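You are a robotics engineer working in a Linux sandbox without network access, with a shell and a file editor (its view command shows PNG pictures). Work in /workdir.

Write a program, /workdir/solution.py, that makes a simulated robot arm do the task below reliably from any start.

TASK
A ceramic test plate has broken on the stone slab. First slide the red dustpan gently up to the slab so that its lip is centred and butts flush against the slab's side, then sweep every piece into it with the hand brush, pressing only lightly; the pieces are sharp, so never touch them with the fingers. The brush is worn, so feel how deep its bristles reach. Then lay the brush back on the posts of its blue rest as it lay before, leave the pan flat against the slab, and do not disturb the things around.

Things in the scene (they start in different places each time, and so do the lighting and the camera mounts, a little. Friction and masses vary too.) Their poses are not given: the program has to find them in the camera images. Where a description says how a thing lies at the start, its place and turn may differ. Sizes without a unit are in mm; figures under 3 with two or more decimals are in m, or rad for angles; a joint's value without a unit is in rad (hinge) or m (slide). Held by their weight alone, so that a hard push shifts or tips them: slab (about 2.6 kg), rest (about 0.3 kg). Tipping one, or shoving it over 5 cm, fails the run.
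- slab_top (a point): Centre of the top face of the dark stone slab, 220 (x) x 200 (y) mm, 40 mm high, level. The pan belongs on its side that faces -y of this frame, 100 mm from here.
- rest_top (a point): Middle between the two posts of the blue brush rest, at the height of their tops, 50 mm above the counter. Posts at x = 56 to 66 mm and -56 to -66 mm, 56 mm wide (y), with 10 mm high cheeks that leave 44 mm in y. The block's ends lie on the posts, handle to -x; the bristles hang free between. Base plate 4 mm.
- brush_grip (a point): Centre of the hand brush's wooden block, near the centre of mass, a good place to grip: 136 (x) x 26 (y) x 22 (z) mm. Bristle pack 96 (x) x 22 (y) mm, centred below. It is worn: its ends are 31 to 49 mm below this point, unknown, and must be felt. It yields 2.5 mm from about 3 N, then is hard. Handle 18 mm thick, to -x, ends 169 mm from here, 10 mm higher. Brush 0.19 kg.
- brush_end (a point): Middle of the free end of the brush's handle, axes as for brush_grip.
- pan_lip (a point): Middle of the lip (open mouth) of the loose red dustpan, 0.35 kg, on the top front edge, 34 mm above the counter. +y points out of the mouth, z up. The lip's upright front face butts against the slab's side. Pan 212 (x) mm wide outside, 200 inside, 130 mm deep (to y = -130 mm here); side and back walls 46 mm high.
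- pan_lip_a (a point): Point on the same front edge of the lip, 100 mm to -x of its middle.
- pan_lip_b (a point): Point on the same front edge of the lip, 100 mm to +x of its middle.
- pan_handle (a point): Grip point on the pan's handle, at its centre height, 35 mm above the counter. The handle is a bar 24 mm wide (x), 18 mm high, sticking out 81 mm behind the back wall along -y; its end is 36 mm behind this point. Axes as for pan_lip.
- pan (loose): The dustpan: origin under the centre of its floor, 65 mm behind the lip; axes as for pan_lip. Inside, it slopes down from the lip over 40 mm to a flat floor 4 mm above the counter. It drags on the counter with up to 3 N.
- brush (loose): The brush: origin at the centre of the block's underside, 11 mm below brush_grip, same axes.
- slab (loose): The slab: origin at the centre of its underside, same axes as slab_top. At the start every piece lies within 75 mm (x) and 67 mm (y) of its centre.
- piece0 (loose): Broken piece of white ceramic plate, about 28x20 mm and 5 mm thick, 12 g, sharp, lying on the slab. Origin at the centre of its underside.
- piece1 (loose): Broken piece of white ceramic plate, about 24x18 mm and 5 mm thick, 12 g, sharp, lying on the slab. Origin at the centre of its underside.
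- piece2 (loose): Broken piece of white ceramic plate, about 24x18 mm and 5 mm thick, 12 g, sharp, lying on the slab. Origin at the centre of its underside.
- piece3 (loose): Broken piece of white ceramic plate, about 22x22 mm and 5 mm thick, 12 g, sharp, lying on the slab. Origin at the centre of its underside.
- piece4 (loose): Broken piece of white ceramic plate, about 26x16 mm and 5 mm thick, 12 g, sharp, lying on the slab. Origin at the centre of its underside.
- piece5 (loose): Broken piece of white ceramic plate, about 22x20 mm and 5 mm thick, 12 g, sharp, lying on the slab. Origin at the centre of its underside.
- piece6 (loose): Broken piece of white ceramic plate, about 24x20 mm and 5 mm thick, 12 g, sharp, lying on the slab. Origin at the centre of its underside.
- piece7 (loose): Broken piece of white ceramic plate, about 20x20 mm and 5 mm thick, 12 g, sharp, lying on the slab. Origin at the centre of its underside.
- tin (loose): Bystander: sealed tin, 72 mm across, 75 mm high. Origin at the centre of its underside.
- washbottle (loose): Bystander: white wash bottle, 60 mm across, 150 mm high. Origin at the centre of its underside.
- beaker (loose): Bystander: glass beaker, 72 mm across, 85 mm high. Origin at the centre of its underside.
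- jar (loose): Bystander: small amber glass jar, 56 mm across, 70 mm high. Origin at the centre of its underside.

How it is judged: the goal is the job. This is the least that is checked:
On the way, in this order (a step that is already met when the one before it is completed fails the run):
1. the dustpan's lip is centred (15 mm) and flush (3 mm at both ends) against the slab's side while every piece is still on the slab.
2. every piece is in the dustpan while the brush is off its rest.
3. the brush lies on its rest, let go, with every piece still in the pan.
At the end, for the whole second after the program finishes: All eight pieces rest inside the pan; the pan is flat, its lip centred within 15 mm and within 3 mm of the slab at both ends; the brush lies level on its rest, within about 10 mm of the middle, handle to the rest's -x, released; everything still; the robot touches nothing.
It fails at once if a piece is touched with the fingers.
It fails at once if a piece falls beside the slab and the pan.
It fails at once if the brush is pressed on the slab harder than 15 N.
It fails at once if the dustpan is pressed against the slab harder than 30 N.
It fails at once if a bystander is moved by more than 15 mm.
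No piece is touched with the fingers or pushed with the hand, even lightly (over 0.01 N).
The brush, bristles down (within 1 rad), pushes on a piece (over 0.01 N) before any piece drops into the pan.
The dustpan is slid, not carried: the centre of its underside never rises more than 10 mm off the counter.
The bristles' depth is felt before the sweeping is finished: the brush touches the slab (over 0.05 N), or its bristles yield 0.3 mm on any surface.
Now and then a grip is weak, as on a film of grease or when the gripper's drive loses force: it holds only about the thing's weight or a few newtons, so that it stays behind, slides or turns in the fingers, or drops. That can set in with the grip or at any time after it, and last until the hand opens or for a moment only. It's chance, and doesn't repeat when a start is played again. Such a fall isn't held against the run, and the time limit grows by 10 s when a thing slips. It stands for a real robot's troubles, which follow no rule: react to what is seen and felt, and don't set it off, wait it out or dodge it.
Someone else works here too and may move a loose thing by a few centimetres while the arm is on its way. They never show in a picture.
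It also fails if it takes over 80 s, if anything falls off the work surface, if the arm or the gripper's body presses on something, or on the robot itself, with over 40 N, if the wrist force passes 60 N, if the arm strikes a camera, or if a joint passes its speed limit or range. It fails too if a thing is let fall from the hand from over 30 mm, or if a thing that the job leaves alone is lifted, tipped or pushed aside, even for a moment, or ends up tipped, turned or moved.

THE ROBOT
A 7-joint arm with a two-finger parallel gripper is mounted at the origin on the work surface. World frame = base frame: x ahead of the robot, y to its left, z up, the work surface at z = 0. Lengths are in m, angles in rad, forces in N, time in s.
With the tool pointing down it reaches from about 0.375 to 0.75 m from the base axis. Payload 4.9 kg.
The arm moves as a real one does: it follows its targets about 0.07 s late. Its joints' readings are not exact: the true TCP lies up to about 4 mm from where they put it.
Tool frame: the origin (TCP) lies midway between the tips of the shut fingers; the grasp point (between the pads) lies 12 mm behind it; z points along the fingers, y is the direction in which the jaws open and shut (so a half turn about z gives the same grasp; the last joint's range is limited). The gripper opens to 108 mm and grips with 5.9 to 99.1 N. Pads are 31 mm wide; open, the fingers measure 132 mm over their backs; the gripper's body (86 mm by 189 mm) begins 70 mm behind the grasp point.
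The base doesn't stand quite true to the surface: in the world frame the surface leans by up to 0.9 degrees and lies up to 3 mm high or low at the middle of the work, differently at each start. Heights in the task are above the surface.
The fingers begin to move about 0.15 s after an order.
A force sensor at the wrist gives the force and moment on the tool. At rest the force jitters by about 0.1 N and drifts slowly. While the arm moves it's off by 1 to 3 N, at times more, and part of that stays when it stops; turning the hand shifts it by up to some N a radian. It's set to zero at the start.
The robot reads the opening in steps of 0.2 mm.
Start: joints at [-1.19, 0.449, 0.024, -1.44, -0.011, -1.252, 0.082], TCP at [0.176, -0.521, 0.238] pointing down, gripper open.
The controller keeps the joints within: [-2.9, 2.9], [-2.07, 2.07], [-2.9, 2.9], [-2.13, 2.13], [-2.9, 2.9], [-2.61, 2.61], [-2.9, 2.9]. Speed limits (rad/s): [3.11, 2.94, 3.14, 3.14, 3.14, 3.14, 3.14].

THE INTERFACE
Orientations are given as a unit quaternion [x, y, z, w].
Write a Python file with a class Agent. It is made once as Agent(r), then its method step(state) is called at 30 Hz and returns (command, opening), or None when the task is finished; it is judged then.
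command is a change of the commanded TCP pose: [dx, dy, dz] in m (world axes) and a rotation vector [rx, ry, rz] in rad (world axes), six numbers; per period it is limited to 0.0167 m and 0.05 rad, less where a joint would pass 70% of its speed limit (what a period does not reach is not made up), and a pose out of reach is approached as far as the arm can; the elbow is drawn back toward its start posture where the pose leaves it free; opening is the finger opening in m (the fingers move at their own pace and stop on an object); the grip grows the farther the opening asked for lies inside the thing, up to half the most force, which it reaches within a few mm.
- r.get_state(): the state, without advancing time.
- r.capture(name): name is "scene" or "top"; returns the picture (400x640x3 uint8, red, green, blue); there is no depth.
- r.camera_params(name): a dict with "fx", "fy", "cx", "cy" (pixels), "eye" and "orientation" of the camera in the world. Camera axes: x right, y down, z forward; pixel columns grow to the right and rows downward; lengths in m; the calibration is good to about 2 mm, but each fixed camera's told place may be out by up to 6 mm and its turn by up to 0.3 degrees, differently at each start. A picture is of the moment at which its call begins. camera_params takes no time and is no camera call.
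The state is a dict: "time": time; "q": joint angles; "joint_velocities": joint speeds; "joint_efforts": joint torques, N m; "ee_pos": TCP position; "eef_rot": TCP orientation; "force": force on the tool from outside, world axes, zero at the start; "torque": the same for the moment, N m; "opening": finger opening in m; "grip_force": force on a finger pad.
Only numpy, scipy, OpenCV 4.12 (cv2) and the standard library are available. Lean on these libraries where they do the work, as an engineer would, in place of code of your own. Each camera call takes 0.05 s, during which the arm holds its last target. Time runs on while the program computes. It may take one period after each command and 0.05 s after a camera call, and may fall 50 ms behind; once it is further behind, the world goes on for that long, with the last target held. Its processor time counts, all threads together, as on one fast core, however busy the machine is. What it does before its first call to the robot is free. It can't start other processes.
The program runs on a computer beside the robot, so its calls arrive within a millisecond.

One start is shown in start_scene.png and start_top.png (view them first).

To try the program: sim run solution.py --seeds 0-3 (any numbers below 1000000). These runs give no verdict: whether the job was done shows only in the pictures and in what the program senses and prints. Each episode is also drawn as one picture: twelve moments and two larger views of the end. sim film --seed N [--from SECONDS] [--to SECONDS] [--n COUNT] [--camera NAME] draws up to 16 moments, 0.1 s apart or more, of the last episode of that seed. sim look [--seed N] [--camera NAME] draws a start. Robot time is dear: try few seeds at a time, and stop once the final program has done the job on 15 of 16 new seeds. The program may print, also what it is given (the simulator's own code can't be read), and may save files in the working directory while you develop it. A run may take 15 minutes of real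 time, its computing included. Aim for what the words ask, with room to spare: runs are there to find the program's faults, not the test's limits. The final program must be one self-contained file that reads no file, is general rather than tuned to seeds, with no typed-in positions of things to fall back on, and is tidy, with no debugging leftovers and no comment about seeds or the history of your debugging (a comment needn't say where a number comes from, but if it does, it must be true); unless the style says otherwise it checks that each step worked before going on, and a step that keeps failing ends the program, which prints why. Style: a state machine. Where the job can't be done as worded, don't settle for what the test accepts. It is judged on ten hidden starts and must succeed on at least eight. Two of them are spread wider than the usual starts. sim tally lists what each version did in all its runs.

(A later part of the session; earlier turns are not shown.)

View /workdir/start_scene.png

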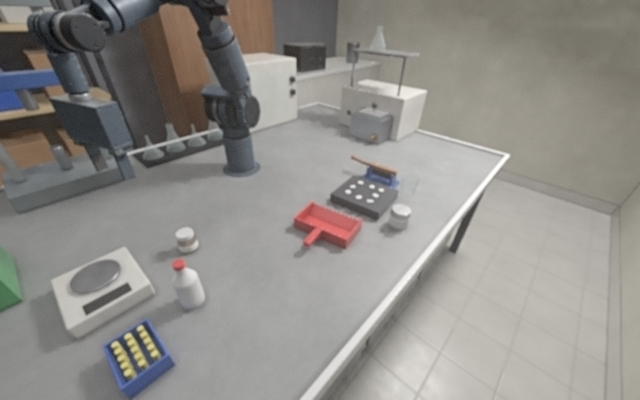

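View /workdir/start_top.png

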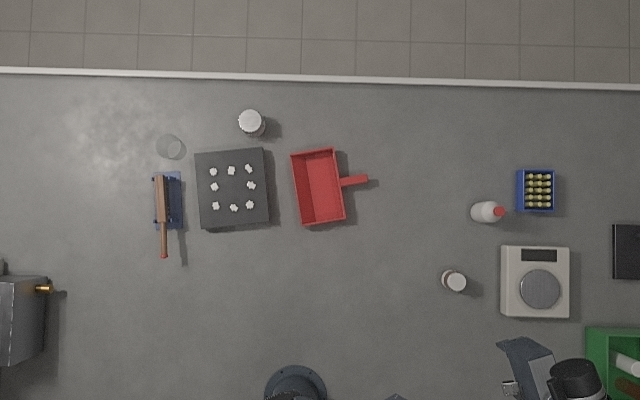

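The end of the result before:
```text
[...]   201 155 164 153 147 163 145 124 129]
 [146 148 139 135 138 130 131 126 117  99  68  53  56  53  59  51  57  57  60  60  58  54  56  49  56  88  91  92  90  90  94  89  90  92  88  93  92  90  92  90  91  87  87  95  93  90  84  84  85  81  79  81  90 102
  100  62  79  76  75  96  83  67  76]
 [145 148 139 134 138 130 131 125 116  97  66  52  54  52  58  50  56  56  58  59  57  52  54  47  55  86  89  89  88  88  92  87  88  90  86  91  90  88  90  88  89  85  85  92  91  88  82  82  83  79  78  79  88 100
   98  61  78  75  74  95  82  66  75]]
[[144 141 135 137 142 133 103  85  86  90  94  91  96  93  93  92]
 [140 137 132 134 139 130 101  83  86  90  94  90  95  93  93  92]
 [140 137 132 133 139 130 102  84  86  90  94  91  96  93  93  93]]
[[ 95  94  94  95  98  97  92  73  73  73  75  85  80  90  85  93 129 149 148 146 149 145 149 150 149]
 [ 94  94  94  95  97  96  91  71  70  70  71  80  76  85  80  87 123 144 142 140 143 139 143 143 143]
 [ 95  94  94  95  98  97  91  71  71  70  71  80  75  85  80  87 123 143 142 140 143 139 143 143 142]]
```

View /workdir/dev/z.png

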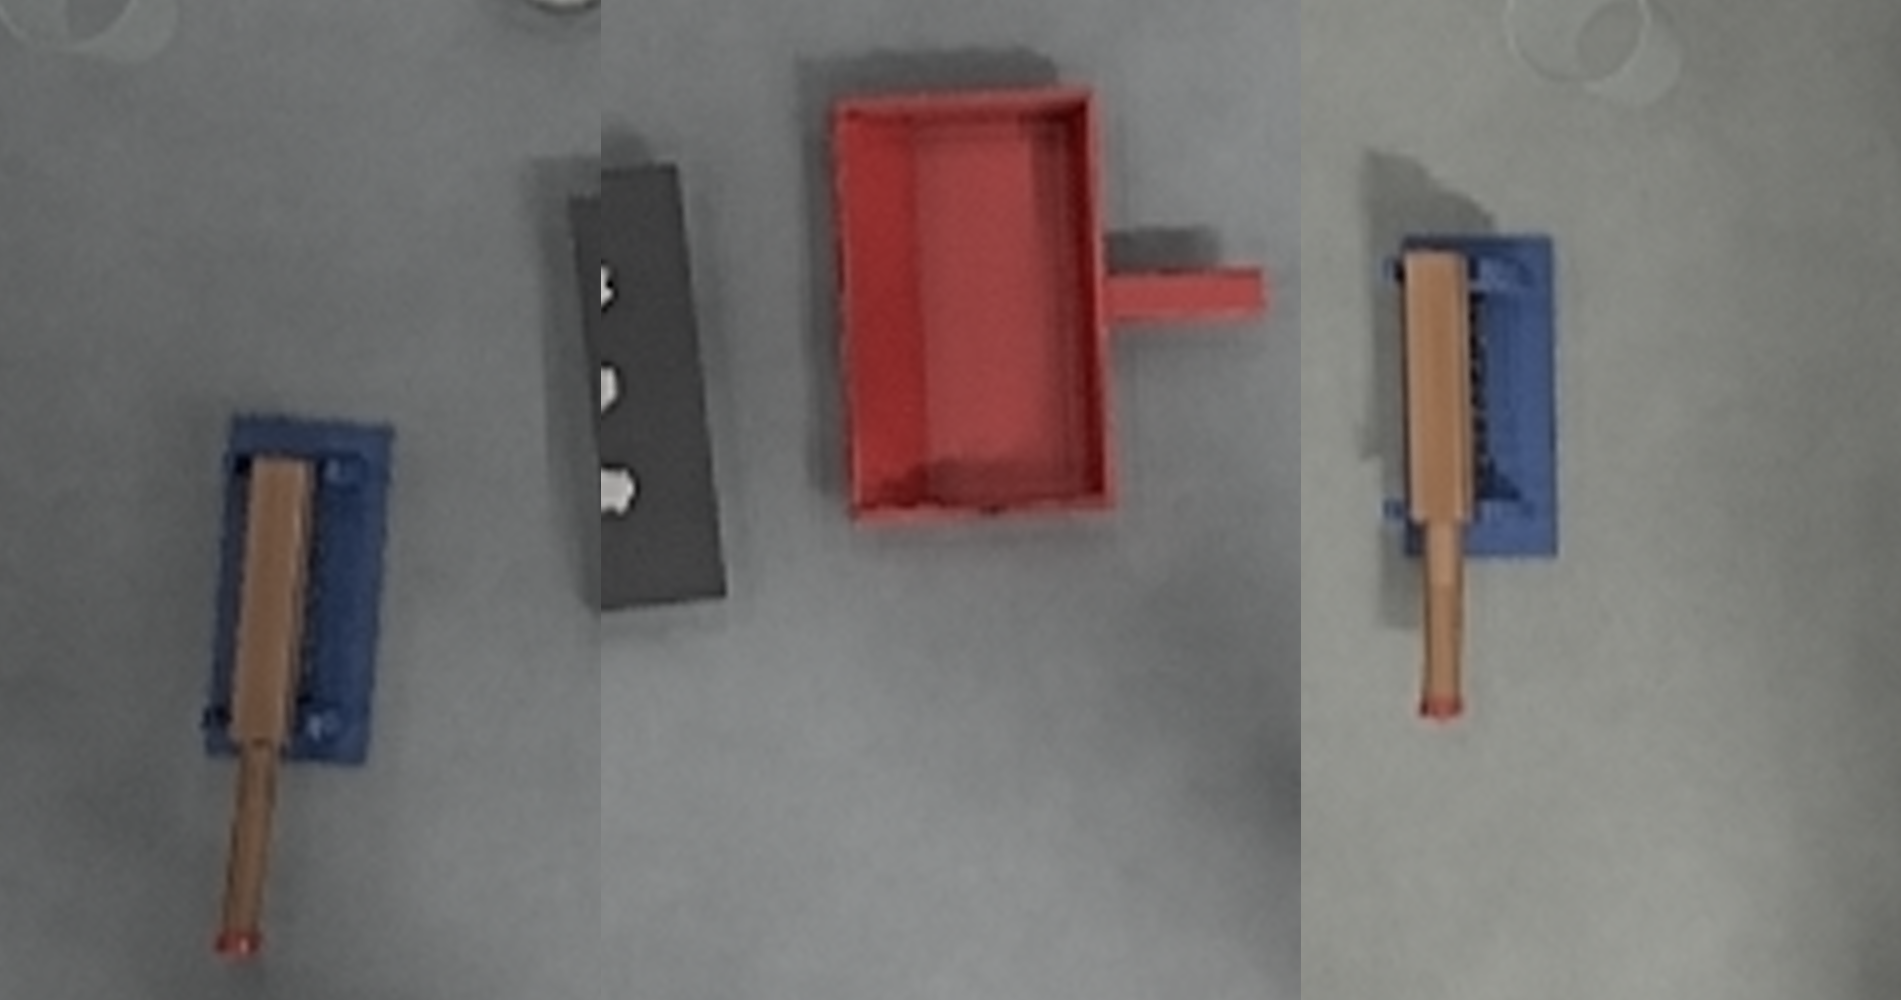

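```bash
cd /workdir; cat > dev/vis.py <<'E'
import cv2
import numpy as np
from scipy.ndimage import gaussian_filter1d, map_coordinates
from scipy.optimize import least_squares
from scipy.spatial.transform import Rotation

cv2.setNumThreads(1)

# ---------------------------------------------------------------- geometry

UP = np.array([0.0, 0.0, 1.0])
SLAB_HALF = np.array([0.110, 0.100])
SLAB_TOP = 0.040
PAN_DEPTH = 0.130
PAN_HANDLE = np.array([0.0, -0.175, 0.035])
BLOCK_HALF = np.array([0.068, 0.013, 0.011])
BRUSH_ON_REST = 0.061                       # height of the grip point on the posts


def wrap(angle):
    return (angle + np.pi) % (2 * np.pi) - np.pi


class Pose:
    """A place and a turn: yaw about z, then pitch about y, then roll about x."""

    def __init__(self, x, y, z, yaw, pitch=0.0, roll=0.0):
        self.values = np.array([x, y, z, wrap(yaw), pitch, roll], float)
        self.pos = self.values[:3]
        self.yaw, self.pitch, self.roll = self.values[3:]
        self.rot = Rotation.from_euler("ZYX", self.values[3:]).as_matrix()

    def world(self, local):
        return np.asarray(local) @ self.rot.T + self.pos

    def local(self, world):
        return (np.asarray(world) - self.pos) @ self.rot


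def box(xs, ys, zs):
    return np.array([(x, y, z) for x in xs for y in ys for z in zs]) / 1000


def rod(x0, z0, x1, z1, radius):
    turn = np.arange(10) * np.pi / 5
    return np.array([(x, radius * np.cos(a), z + radius * np.sin(a))
                     for x, z in ((x0, z0), (x1, z1)) for a in turn]) / 1000


# Shapes are unions of convex parts, given in mm. Origins: the pan's is under the middle of its
# lip, the rest's and the slab's are under their middles, the brush's is its grip point.
PAN = [box((-106, 106), (-130, 0), (0, 34)),
       box((-106, -100), (-130, 0), (0, 46)), box((100, 106), (-130, 0), (0, 46)),
       box((-106, 106), (-130, -124), (0, 46)), box((-12, 12), (-211, -100), (26, 44))]
BRUSH = [box((-68, 68), (-13, 13), (-11, 11)), rod(-50, 0, -100, 2, 9),
         rod(-100, 2, -169, 10, 9), rod(-160, 9, -169, 10, 11)]
REST = [box((-85, 85), (-40, 40), (0, 4)),
        box((56, 66), (-28, 28), (0, 60)), box((-66, -56), (-28, 28), (0, 60))]
SLAB = [box((-110, 110), (-100, 100), (0, 40))]

# ------------------------------------------------------------------ vision


class View:
    """One camera's picture, with the counter taken as the plane z = 0."""

    def __init__(self, frames, params, shift=(0.0, 0.0)):
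        image = np.mean(frames, axis=0, dtype=np.float32)
        usual = np.median(image[130:330:4, 150:450:4].reshape(-1, 3), axis=0)
        self.image = image / usual          # the counter becomes a neutral grey of about 1
        self.eye = np.asarray(params["eye"], float)
        self.rot = Rotation.from_quat(params["orientation"]).as_matrix()
        self.focal = np.array([params["fx"], params["fy"]])
        self.centre = np.array([params["cx"], params["cy"]]) + shift

    def project(self, points):
        seen = (points - self.eye) @ self.rot
        return seen[..., :2] / seen[..., 2:] * self.focal + self.centre

    def sample(self, channel, points):
        pixels = self.project(points).astype(np.float32)
        return cv2.remap(channel, pixels[..., 0], pixels[..., 1], cv2.INTER_LINEAR,
                         borderMode=cv2.BORDER_REPLICATE)

    def grey(self):
        return self.image @ np.float32([0.3, 0.59, 0.11])

    def colour(self, name):
        """Positive inside patches of this colour, crossing zero on their outlines."""
        r, g, b = cv2.split(self.image)
        strength, floor = {"red": (r - g, 0.22), "wood": (r - b, 0.13), "blue": (b - r, 0.12)}[name]
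        peak = cv2.dilate(cv2.blur(strength, (3, 3)), np.ones((5, 5), np.uint8))
        level = strength - np.maximum(0.5 * peak, floor)
        if name == "wood":
            red = np.uint8((r - g > 0.15) & (g - b < 0.2 * (r - g)))
            red = cv2.morphologyEx(red, cv2.MORPH_OPEN, np.ones((7, 7), np.uint8))
            level[cv2.dilate(red, np.ones((7, 7), np.uint8)) > 0] = -floor
        return level


def search(view, evidence, shape, height, centre, reach, yaws, cell=0.004):
    """Coarse pose: slide the shape's footprint over the picture, rectified at a height."""
    half = int(max(np.hypot(*part.T[:2]).max() for part in shape) / cell) + 4
    nx, ny = (np.broadcast_to(reach, 2) / cell).astype(int) + half
    xs, ys = centre[0] + cell * np.arange(-nx, nx + 1), centre[1] + cell * np.arange(-ny, ny + 1)
    plan = view.sample(evidence, np.stack(np.broadcast_arrays(xs, ys[:, None], height), -1))
    best = (-np.inf, None)
    for yaw in yaws:
        inside = np.zeros((2 * half + 1,) * 2, np.uint8)
        for part in shape:
            corners = Pose(0, 0, 0, yaw).world(part)[:, :2] / cell + half
            cv2.fillConvexPoly(inside, cv2.convexHull(np.int32(corners * 16)), 1, shift=4)
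        ring = cv2.dilate(inside, np.ones((7, 7), np.uint8)) - inside
        template = np.float32(inside / inside.sum() - ring / ring.sum())
        _, score, _, (i, j) = cv2.minMaxLoc(cv2.matchTemplate(plan, template, cv2.TM_CCORR))
        if score > best[0]:
            best = (score, (xs[i + half], ys[j + half], yaw))
    return best


def outline_distance(view, shape, pose, pixels):
    """Pixel distance from the shape's silhouette, negative inside."""
    nearest = np.inf
    for part in shape:
        corners = view.project(pose.world(part))
        hull = corners[cv2.convexHull(np.float32(corners), returnPoints=False)[:, 0]]
        edges = np.roll(hull, -1, axis=0) - hull
        normals = edges[:, ::-1] * (1, -1) / np.linalg.norm(edges, axis=1, keepdims=True)
        nearest = np.minimum(nearest, (pixels @ normals.T - (hull * normals).sum(1)).max(1))
    return nearest


def outline(view, colour, shape, pose, margin=6.0):
    """Sub-pixel points on the colour's outlines that lie near the shape's silhouette."""
    level = view.colour(colour)
    found = []
    for axis, (a, b) in enumerate(((level[:, :-1], level[:, 1:]), (level[:-1], level[1:]))):
        rows, cols = np.nonzero((a > 0) != (b > 0))
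        points = np.column_stack([cols, rows]).astype(float)
        points[:, axis] += a[rows, cols] / (a[rows, cols] - b[rows, cols])
        found.append(points)
    points = np.vstack(found)
    return points[np.abs(outline_distance(view, shape, pose, points)) < margin]


def fit(views, colour, shape, guess, free=(0, 1, 3)):
    """Refine the free pose values on the outlines; also returns how many points agree."""
    outlines = [outline(view, colour, shape, guess) for view in views]
    free = list(free)
    unit = np.array([0.001] * 3 + [0.01] * 3)[free]

    def pose_of(x):
        values = guess.values.copy()
        values[free] += x[:-1] * unit
        return Pose(*values)

    def misfit(x):                          # x[-1] is how far the colour bleeds past the edges
        pose = pose_of(x)
        gaps = [outline_distance(v, shape, pose, o) - x[-1] for v, o in zip(views, outlines)]
        return np.concatenate(gaps + [0.02 * x[:-1], [3 * x[-1]]])

    x = np.zeros(len(free) + 1)
    for scale in (1.5, 0.4):
        x = least_squares(misfit, x, loss="cauchy", f_scale=scale, max_nfev=12, xtol=1e-3).x
    return pose_of(x), int((np.abs(misfit(x)[:-len(x)]) < 0.8).sum())


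def locate(view, colour, shape, z, centre, reach, yaws):
    """Pose of a level thing with its origin at height z, and the number of points that agree."""
    height = z + np.mean([part[:, 2].mean() for part in shape[:1]])
    evidence = np.float32(view.colour(colour) > 0)
    _, (x, y, yaw) = search(view, evidence, shape, height, centre, reach, yaws)
    return fit([view], colour, shape, Pose(x, y, z, yaw))


def locate_slab(view, centre, reach, yaws):
    """Pose of the slab: a dark rectangle, refined on the four edges of its top face."""
    grey = view.grey()
    dark = -np.log(cv2.morphologyEx(grey, cv2.MORPH_OPEN, np.ones((13, 13), np.uint8)) + 0.05)
    dark[(view.colour("red") > 0) | (view.colour("blue") > 0)] = 0
    contrast, (x, y, yaw) = search(view, dark, SLAB, SLAB_TOP, centre, reach, yaws)
    slab = Pose(x, y, 0, yaw)
    shade = np.log(grey + 0.05)
    across = np.arange(-0.030, 0.0301, 0.0005)
    along = np.linspace(-0.09, 0.09, 64)
    stations = along.reshape(8, 8).mean(1)
    for span, swing in ((0.018, 0.08), (0.003, 0.015)):
        shifts, turns = np.linspace(-span, span, 37), np.linspace(-swing, swing, 31)
        scores = np.zeros((2, len(turns), len(shifts)))
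        for axis in (0, 1):
            for side in (-1, 1):
                grid = np.full((len(along), len(across), 3), SLAB_TOP)
                grid[..., axis] = side * SLAB_HALF[axis] + across
                grid[..., 1 - axis] = along[:, None]
                profiles = view.sample(shade, slab.world(grid)).reshape(8, 8, -1).mean(1)
                steps = np.sqrt(np.abs(gaussian_filter1d(profiles, 2, order=1)))
                for station, step in zip(stations, steps):
                    at = shifts + (2 * axis - 1) * station * turns[:, None]
                    scores[axis] += np.interp(at, across, step)
        k = scores.max(2).sum(0).argmax()
        slab = Pose(*slab.world([*shifts[scores[:, k].argmax(1)], 0]), slab.yaw + turns[k])
    return slab, contrast
E
cat > dev/tv.py <<'E'
import pickle,time,sys; sys.path.insert(0,'dev')
from vis import *
def draw(im,v,shape,pose,col,k,o):
    for p in shape:
        h=cv2.convexHull(np.int32(((v.project(pose.world(p))-o+0.5)*k-0.5)*16)); cv2.polylines(im,[h],True,col,1,cv2.LINE_AA,4)
ims=[]
for k in range(12):
    d=pickle.load(open('dev/g_%d.pkl'%k,'rb')); res=[]
    for fr in (d['top'][:1],d['top'][1:2]):
        v=View(fr,d['top_p']); t=time.process_time()
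        pan,n=locate(v,'red',PAN,0,(0.55,0),(0.25,0.55),np.arange(-1,1,0.08)); t1=time.process_time()
        slab,c=locate_slab(v,pan.world([0,0.17,0]),0.16,pan.yaw+np.arange(-.7,.7,0.06)); t2=time.process_time()
        br,nb=locate(v,'wood',BRUSH,BRUSH_ON_REST,(0.55,0),(0.25,0.6),np.arange(-1,1,0.06)); t3=time.process_time()
        re,nr=locate(v,'blue',REST,0,br.pos,0.05,br.yaw+np.arange(-.2,.21,0.05)); t4=time.process_time()
        res.append(np.r_[pan.values[[0,1,3]],slab.values[[0,1,3]],br.values[[0,1,3]],re.values[[0,1,3]]])
    np.set_printoptions(precision=1,suppress=True,linewidth=200)
    print(k,res[0]*1000,n,nb,nr,round(c,2),np.diff([t,t1,t2,t3,t4])*1000,'\n    ',(res[1]-res[0])*1000,br.local(re.pos)*1000)
    o=np.array([120,130]);im=cv2.resize(fr[0][130:310,120:440,::-1],None,fx=3,fy=3,interpolation=cv2.INTER_CUBIC)
    draw(im,v,PAN,pan,(0,255,0),3,o);draw(im,v,[box((-110,110),(-100,100),(40,))],slab,(0,255,255),3,o);draw(im,v,BRUSH,br,(0,255,0),3,o);draw(im,v,REST,re,(255,255,0),3,o)
    ims.append(im)
for j in (0,1): cv2.imwrite('dev/z%d.png'%j,np.vstack([np.hstack(ims[j*6+i*2:j*6+i*2+2]) for i in range(3)]))
E
OMP_NUM_THREADS=1 python3 dev/tv.py
```

View /workdir/dev/z0.png

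View /workdir/dev/z1.png

```text
0 [564.9  49.1 137.2 544.8 215.2 178.6 510.8 433.2   0.6 513.2 429.6  -2.6] 317 157 125 0.32 [159.1 289.8 198.5 132.2] 
     [-0.   0.   0.1  0.1  0.2 -0.2 -0.1 -0.1 -0.   0.  -0.2  2.1] [  2.5  -3.7 -61. ]
1 [ 575.8   26.9  -82.9  595.7  181.8 -196.5  548.7  437.  -198.2  547.6  442.1 -161.8] 310 178 135 0.33 [205.9 290.2 156.6  99.7] 
     [ 0.   0.  -0.2 -0.  -0.1 -1.2 -0.  -0.  -0.3 -0.1 -0.1  3.2] [ -2.2   4.8 -61. ]
2 [ 537.4   19.6 -388.5  537.7  148.8 -178.5  535.6  389.9  -96.4  537.8  390.5 -112.5] 369 156 114 0.38 [161.1 278.4 240.1 152.8] 
     [-0.  -0.   0.  -0.2 -0.2 -3.   0.1 -0.2  1.1  0.2  0.3 -2.3] [  2.2   1.2 -61. ]
3 [ 536.    43.9 -318.5  561.6  189.3 -102.5  537.1  446.   -58.   539.7  440.9  -93.9] 351 163 125 0.4 [146.2 287.3 218.  117.3] 
     [ 0.1 -0.1 -0.2 -0.4 -0.  -5.6  0.1 -0.1 -0.5 -0.1  0.3 -0.7] [  2.6  -4.5 -61. ]
4 [ 602.1    7.5 -138.9  589.1  155.8   43.8  569.1  373.2   74.1  572.3  371.2    6.1] 314 156 123 0.36 [148.9 285.7 180.6 129. ] 
     [-0.   0.   0.1  0.1 -0.1 -3.9 -0.1 -0.1 -1.3 -0.   0.1  0.8] [  3.1  -2.1 -61. ]
5 [ 560.9 -189.4 -335.4  575.2  -12.4 -174.1  563.6  404.6  -23.8  563.8  400.   -17.3] 354 158 74 0.58 [160.6 284.  182.5 121.2] 
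     [-0.1 -0.   0.4 -0.1  0.   0.4 -0.1  0.   0.4  0.1 -0.3 -2. ] [  0.5  -4.9 -61. ]
6 [ 586.1   -0.1 -135.4  559.6  165.9  -50.1  469.4  350.9  126.1  472.8  345.3  107.8] 315 156 122 0.41 [142.2 272.3 150.4  99.4] 
     [ 0.  -0.  -0.2  0.1 -0.  -0.2  0.   0.  -0.5 -0.3 -0.1 -0.3] [  2.4  -6.  -61. ]
7 [ 594.3 -123.    49.6  549.2   48.7  113.6  451.7  299.3  -98.1  455.9  299.8  -77. ] 297 169 174 0.53 [122.2 236.6 155.3 111.1] 
     [-0.1 -0.   0.3  0.4  0.   0.3 -0.2  0.   0.1  0.2 -0.1 -0.7] [  4.6   0.8 -61. ]
8 [ 559.   -89.3   51.9  564.7   67.7 -110.5  587.3  259.4  -78.8  592.7  260.   -66.7] 302 153 172 0.36 [139.2 238.6 159.5  92.3] 
     [-0.1 -0.  -0.1  0.7 -0.3  3.9  0.5  0.   0.   0.1 -0.  -0.4] [  4.9   0.9 -61. ]
9 [ 609.7  -58.1  321.2  594.5   95.1  106.5  536.8  331.   -94.4  541.   327.3 -139.6] 355 154 125 0.43 [115.4 218.4 134.5  87.1] 
     [-0.   0.  -0.   0.2 -0.1  3.  -0.   0.  -0.3  0.  -0.1  0.6] [  4.5  -3.4 -61. ]
10 [ 501.7 -163.3   27.3  539.8   19.9 -148.7  568.3  417.8  -12.2  567.4  413.4  -55.8] 282 146 116 0.37 [119.  216.7 151.7  89.9] 
     [-0.   0.  -0.  -0.5 -0.5  8.7 -0.1  0.1  4.5 -0.3  0.2 -2.9] [ -1.   -4.2 -61. ]
11 [ 555.6 -135.1 -370.8  594.6   14.6 -186.8  557.3  436.4   34.7  556.7  421.1  279.7] 356 165 51 0.48 [111.9 221.2 166.   96. ] 
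     [ 0.  -0.  -0.1  0.  -0.  -0.1 -0.3  0.   3.8  0.  -0.4 -0.6] [ -0.9 -15.7 -61. ]
```

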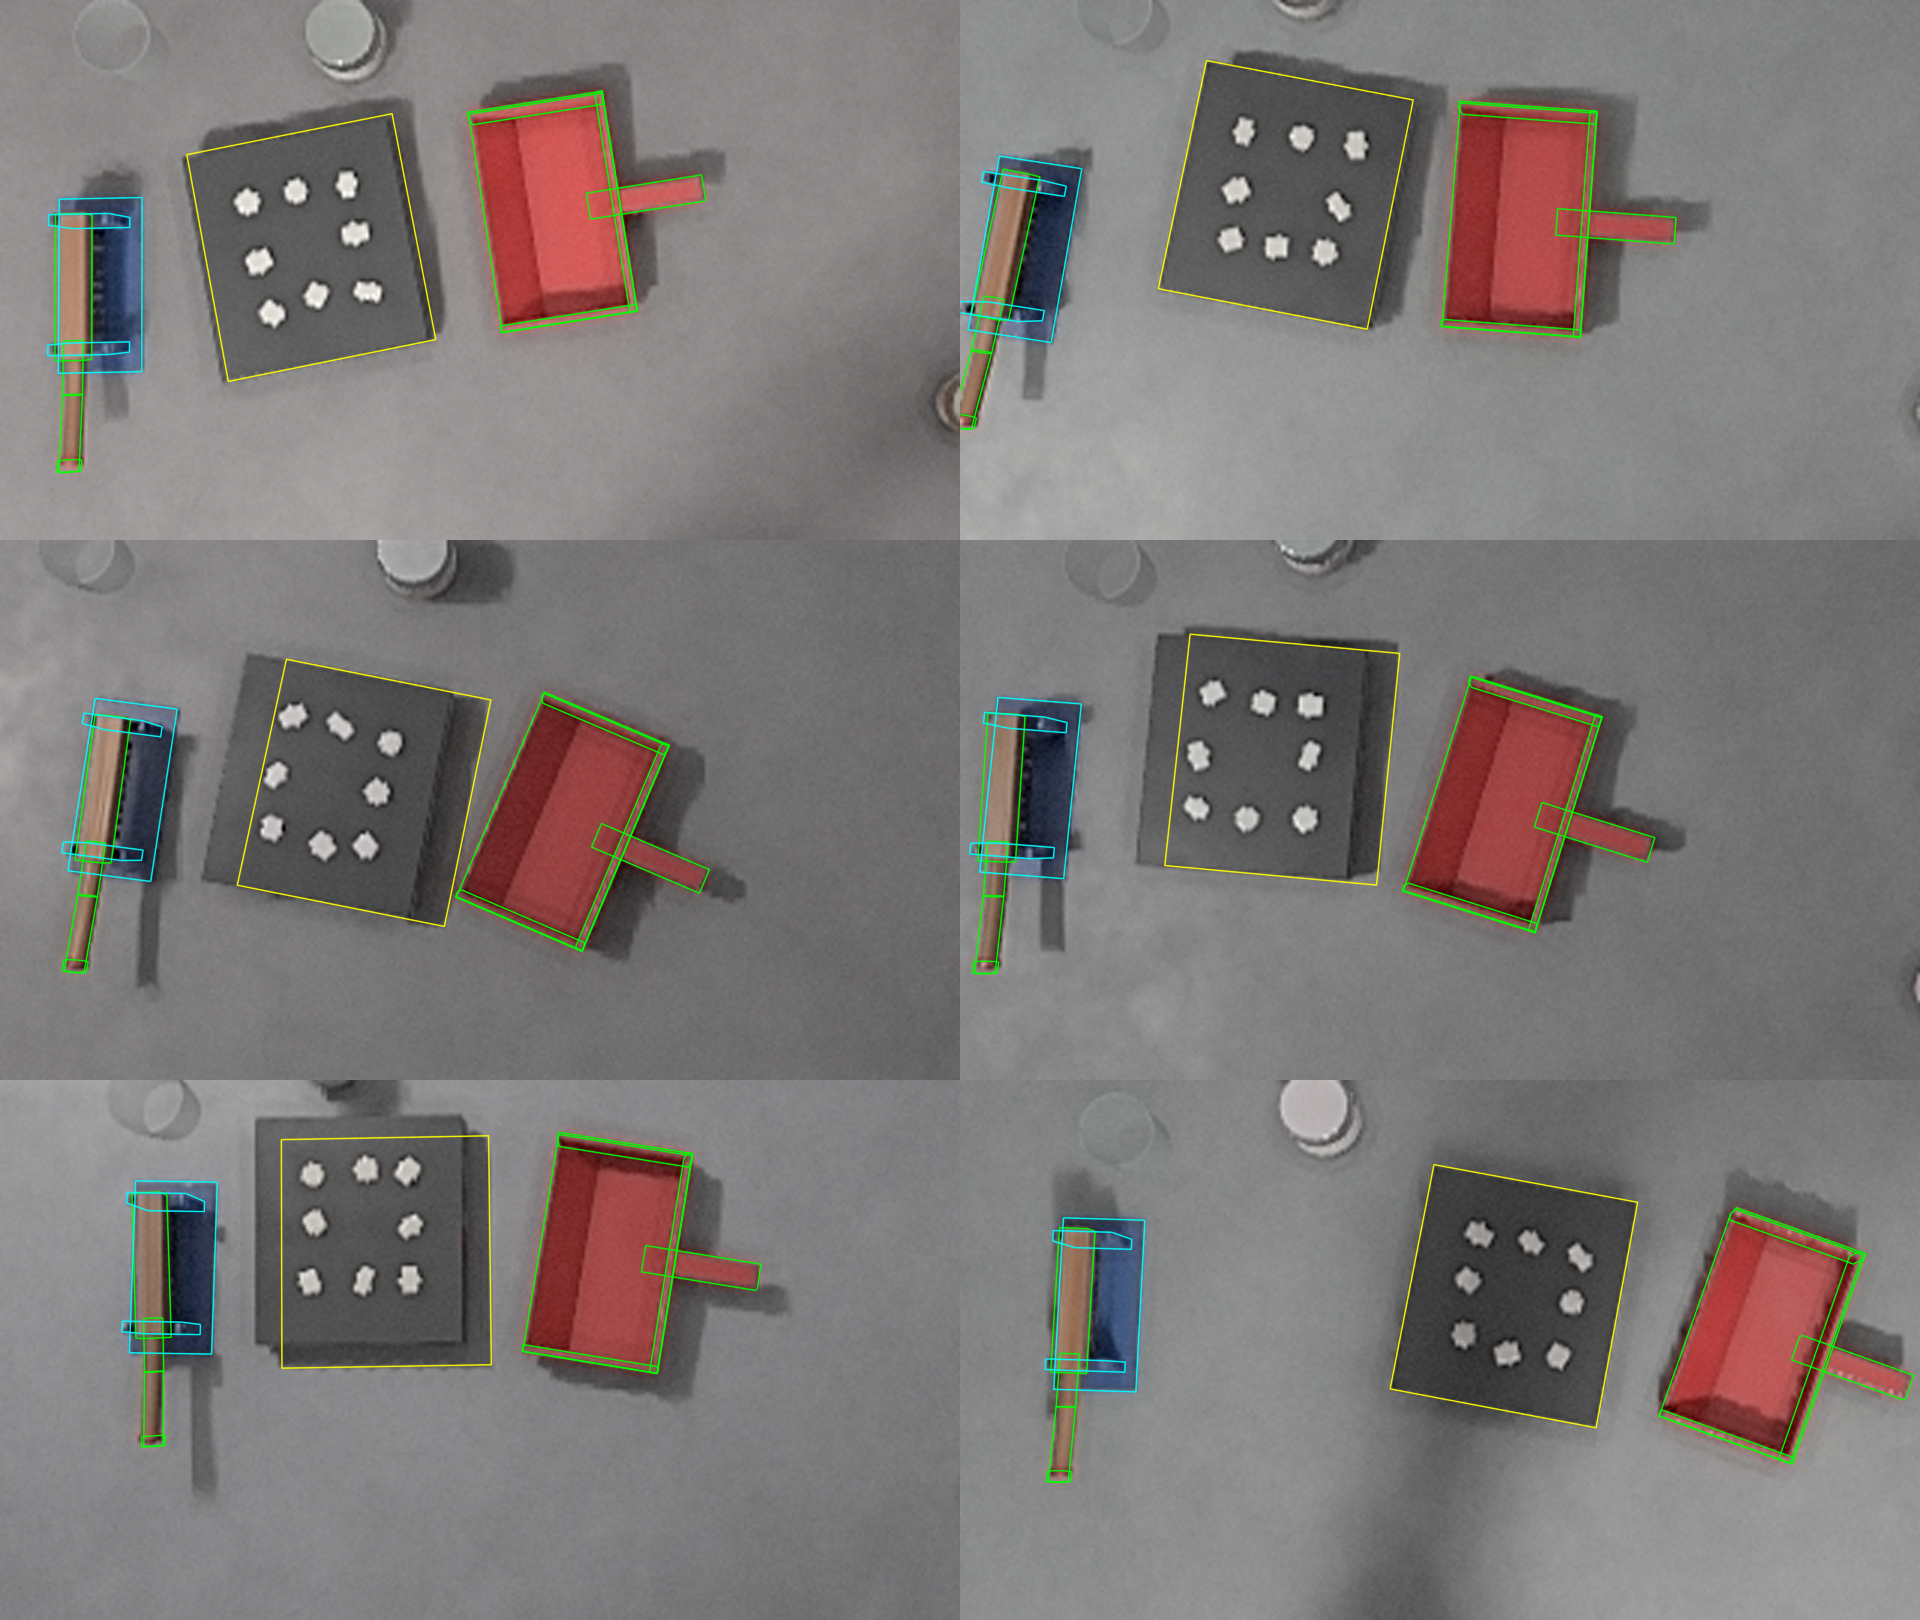

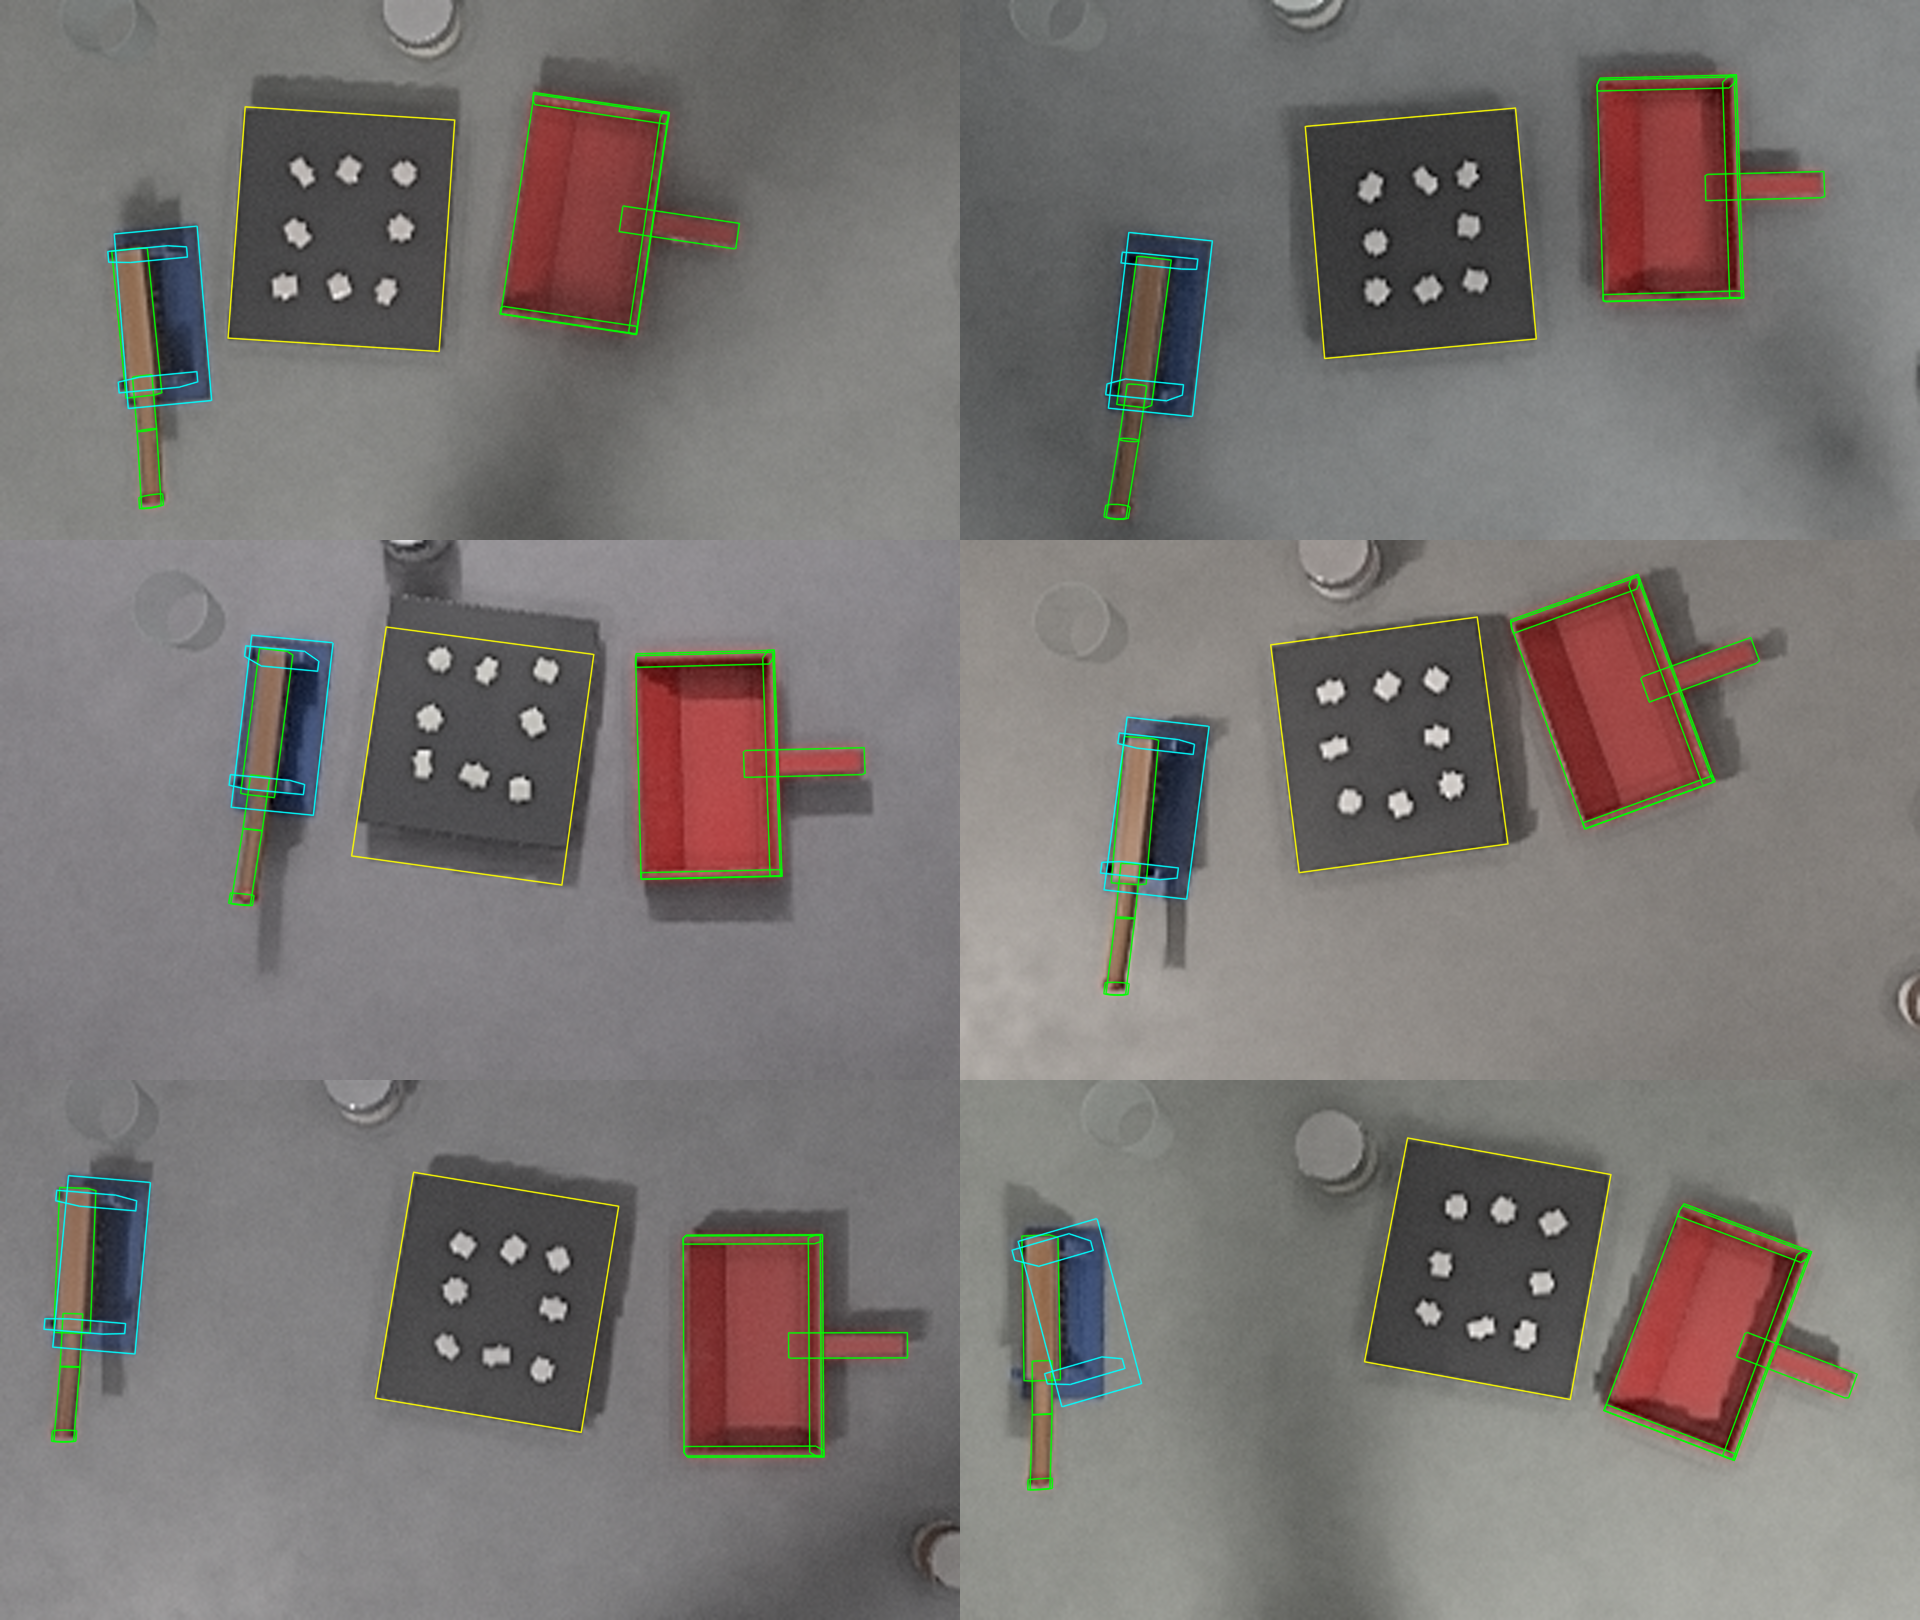

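```bash
cd /workdir; python3 - <<'E'
s=open('dev/vis.py').read()
i=s.index('def locate_slab')
s=s[:i]+'''def slab_edges(view, shade, slab, inward, length):
    """Points where the even grey of the slab's top first ends, going outward from inside."""
    step = 0.0005
    across = np.arange(-inward, inward + 0.01, step)
    along = np.linspace(-length, length, 60)
    found = []
    for axis in (0, 1):
        for side in (-1, 1):
            grid = np.full((len(along), len(across), 3), SLAB_TOP)
            grid[..., axis] = side * (SLAB_HALF[axis] + across)
            grid[..., 1 - axis] = along[:, None]
            grid = slab.world(grid)
            profiles = view.sample(shade, grid).reshape(10, 6, -1).mean(1)
            slopes = np.abs(gaussian_filter1d(profiles, 2, order=1)) * (0.003 / step)
            for points, slope in zip(grid.reshape(10, 6, -1, 3).mean(1), slopes):
                first = np.argmax(slope > 0.05)
                if first > 0:
                    found.append((*points[first + slope[first:first + 14].argmax()], axis, side))
    return np.array(found).reshape(-1, 5)


def locate_slab(view, centre, reach, yaws):
    """Pose of the slab, and the number of edge points that agree. Its shadow can be as dark as
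    it is, so the dark patch only gives a start, and the edges are sought from the inside."""
    grey = view.grey()
    bare = cv2.morphologyEx(grey, cv2.MORPH_OPEN, np.ones((13, 13), np.uint8))
    dark = -np.log(bare + 0.05)
    dark[(view.colour("red") > 0) | (view.colour("blue") > 0)] = 0
    _, (x, y, yaw) = search(view, dark, SLAB, SLAB_TOP, centre, reach, yaws)
    slab = Pose(x, y, 0, yaw)
    shade = np.log(grey + 0.05)
    pieces = np.zeros(grey.shape, np.uint8)
    for piece in view.white_patches(SLAB_TOP):
        if np.all(np.abs(slab.local(piece.centre)[:2]) < SLAB_HALF + 0.02):
            pieces |= piece.mask
    shade = cv2.inpaint(shade * 1000, cv2.dilate(pieces, np.ones((7, 7), np.uint8)), 2, cv2.INPAINT_NS) / 1000
    for inward, length, scales in ((0.045, 0.06, (8, 2)), (0.012, 0.09, (2, 0.7))):
        edges = slab_edges(view, shade, slab, inward, length)
        axis, side = edges[:, 3].astype(int), edges[:, 4]

        def misfit(x):
            local = Pose(x[0], x[1], 0, x[2]).local(edges[:, :3])
            return 1000 * (side * local[np.arange(len(axis)), axis] - SLAB_HALF[axis])

        x = slab.values[[0, 1, 3]]
        for scale in scales:
            x = least_squares(misfit, x, loss="cauchy", f_scale=scale, x_scale=(1, 1, 10)).x
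        slab = Pose(x[0], x[1], 0, x[2])
    return slab, int((np.abs(misfit(x)) < 2.5).sum())
'''
s=s.replace('''        strength, floor = {"red": (r - g, 0.22), "wood": (r - b, 0.13), "blue": (b - r, 0.12)}[name]
''','''        strength, floor = {"red": (r - g, 0.22),
                           "wood": (r - g - 0.45 * (g - b), 0.07),
                           "blue": (b - g - 0.67 * (g - r), 0.06)}[name]
''')
s=s.replace('''    def colour(self''','''    def white_patches(self, height):
        """Small patches that are much whiter than what surrounds them."""
        white = self.image.min(2)
        around = cv2.morphologyEx(white, cv2.MORPH_OPEN, np.ones((25, 25), np.uint8))
        count, labels, stats, centres = cv2.connectedComponentsWithStats(np.uint8(white > 1.8 * around + 0.05))
        return [Patch(self.on_plane(centres[k], height), np.uint8(labels == k))
                for k in range(1, count) if 12 <= stats[k, cv2.CC_STAT_AREA] <= 600]

    def on_plane(self, pixels, height):
        flat = (np.asarray(pixels, float) - self.centre) / self.focal
        rays = np.concatenate([flat, np.ones_like(flat[..., :1])], -1) @ self.rot.T
        return self.eye + rays * (height - self.eye[2]) / rays[..., 2:]

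    def colour(self''')
s=s.replace('import cv2\n','from collections import namedtuple\nimport cv2\n').replace('class View:','Patch=namedtuple("Patch","centre mask")\nclass View:')
open('dev/vis.py','w').write(s)
E
OMP_NUM_THREADS=1 python3 dev/tv.py
```

View /workdir/dev/z0.png

```text
0 [564.9  49.1 137.2 543.3 221.8 175.  513.1 431.4   2.6 513.4 428.5   5.8] 317 211 149 33 [108.  267.6 114.5  84.1] 
     [-0.   0.   0.1 -0.2 -0.5  2.   0.   0.  -0.3  0.4  0.2 -0.3] [  0.7  -2.7 -61. ]
1 [ 575.8   26.9  -82.9  595.4  181.5 -198.1  550.7  437.4 -178.7  547.4  441.3 -153.9] 310 231 184 37 [124.7 267.  128.7 118.8] 
     [ 0.   0.  -0.2  0.   0.1 -0.1 -0.1 -0.1 -0.3  0.4 -0.1 -3. ] [ -3.6   3.4 -61. ]
2 [ 537.4   19.6 -388.5  544.1  185.  -165.9  537.9  389.3  -93.1  538.1  388.1 -112.6] 369 225 142 33 [115.  270.2 130.8 108.2] 
     [-0.  -0.   0.  -0.  -0.  -0.4 -0.3  0.1 -0.9  0.5  0.5  0.7] [  1.1  -0.7 -61. ]
3 [ 536.    43.9 -318.5  564.3  219.   -88.6  538.5  444.2  -56.5  539.1  441.2  -89.4] 351 211 132 32 [113.5 267.9 129.7  86. ] 
     [ 0.1 -0.1 -0.2  0.   0.1  0.   0.6 -0.4  0.7  0.2 -0.3 -3. ] [  0.3  -2.9 -61. ]
4 [ 602.1    7.5 -138.9  609.9  182.7   34.2  569.5  373.4   52.4  571.8  370.9    7.2] 314 208 149 34 [108.6 272.5 122.8  89.6] 
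     [-0.   0.   0.1 -0.   0.2 -4.6  0.1 -0.2 -0.5  0.3 -0.  -3.5] [  2.3  -2.5 -61. ]
5 [ 560.9 -189.4 -335.4  575.2  -12.4 -172.3  565.7  402.6  -25.2  564.9  398.3  -17.6] 354 206 57 40 [121.8 262.4 136.1 124.5] 
     [ -0.1  -0.    0.4  -0.    0.1   1.8  -0.2  -0.1  -0.5   1.4  -8.6 132.8] [  1.1 -12.8 -61. ]
6 [ 586.1   -0.1 -135.4  559.6  163.   -47.7  470.7  350.3  126.9  473.1  345.   106. ] 315 211 141 28 [109.1 277.9 138.9  98.9] 
     [ 0.  -0.  -0.2 -0.1  0.8 -3.7 -0.2  0.1  1.6  0.2  0.2  1.3] [  2.1  -5.4 -61. ]
7 [ 594.3 -123.    49.6  549.4   48.8  113.2  452.4  299.2  -80.   455.4  299.8  -77. ] 297 232 194 39 [111.5 257.7 128.4  95.7] 
     [-0.1 -0.   0.3  0.  -0.   2.3  0.6 -0.2 -1.2  0.1  0.1  0.5] [  2.4   1.2 -61. ]
8 [ 559.   -89.3   51.9  599.5   63.6 -102.8  588.6  258.8  -57.2  592.4  259.7  -63. ] 302 203 190 33 [112.6 269.5 123.2  87.5] 
     [-0.1 -0.  -0.1  0.1 -0.1 -0.1 -0.2 -0.1  0.8 -0.3 -0.2  0.1] [  3.7   1.  -61. ]
9 [ 609.7  -58.1  321.2  594.2   95.9  106.9  538.8  331.6 -108.1  541.   326.6 -136.7] 355 212 167 29 [109.1 271.4 121.7  93.8] 
     [-0.   0.  -0.  -0.3  2.2  4.6  0.  -0.  -0.3 -0.3  0.2  0.5] [  2.4  -4.5 -61. ]
10 [ 501.7 -163.3   27.3  539.4   19.1 -147.2  569.9  416.5  -22.   567.5  414.1  -56.8] 282 212 156 39 [127.6 266.5 126.5 105.8] 
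     [-0.   0.  -0.   0.1  0.9  5.6  0.   0.1  2.  -0.3 -0.3 -3.1] [ -2.6  -3.  -61. ]
11 [ 555.6 -135.1 -370.8  594.5   14.6 -186.5  558.1  435.3   30.5  556.4  435.6    1.2] 356 205 141 40 [120.6 264.6 128.9  94. ] 
     [ 0.  -0.  -0.1  0.1 -0.  -1.3  0.1  0.1  1.7  0.3  0.1 -2.5] [ -1.5   0.3 -61. ]
```

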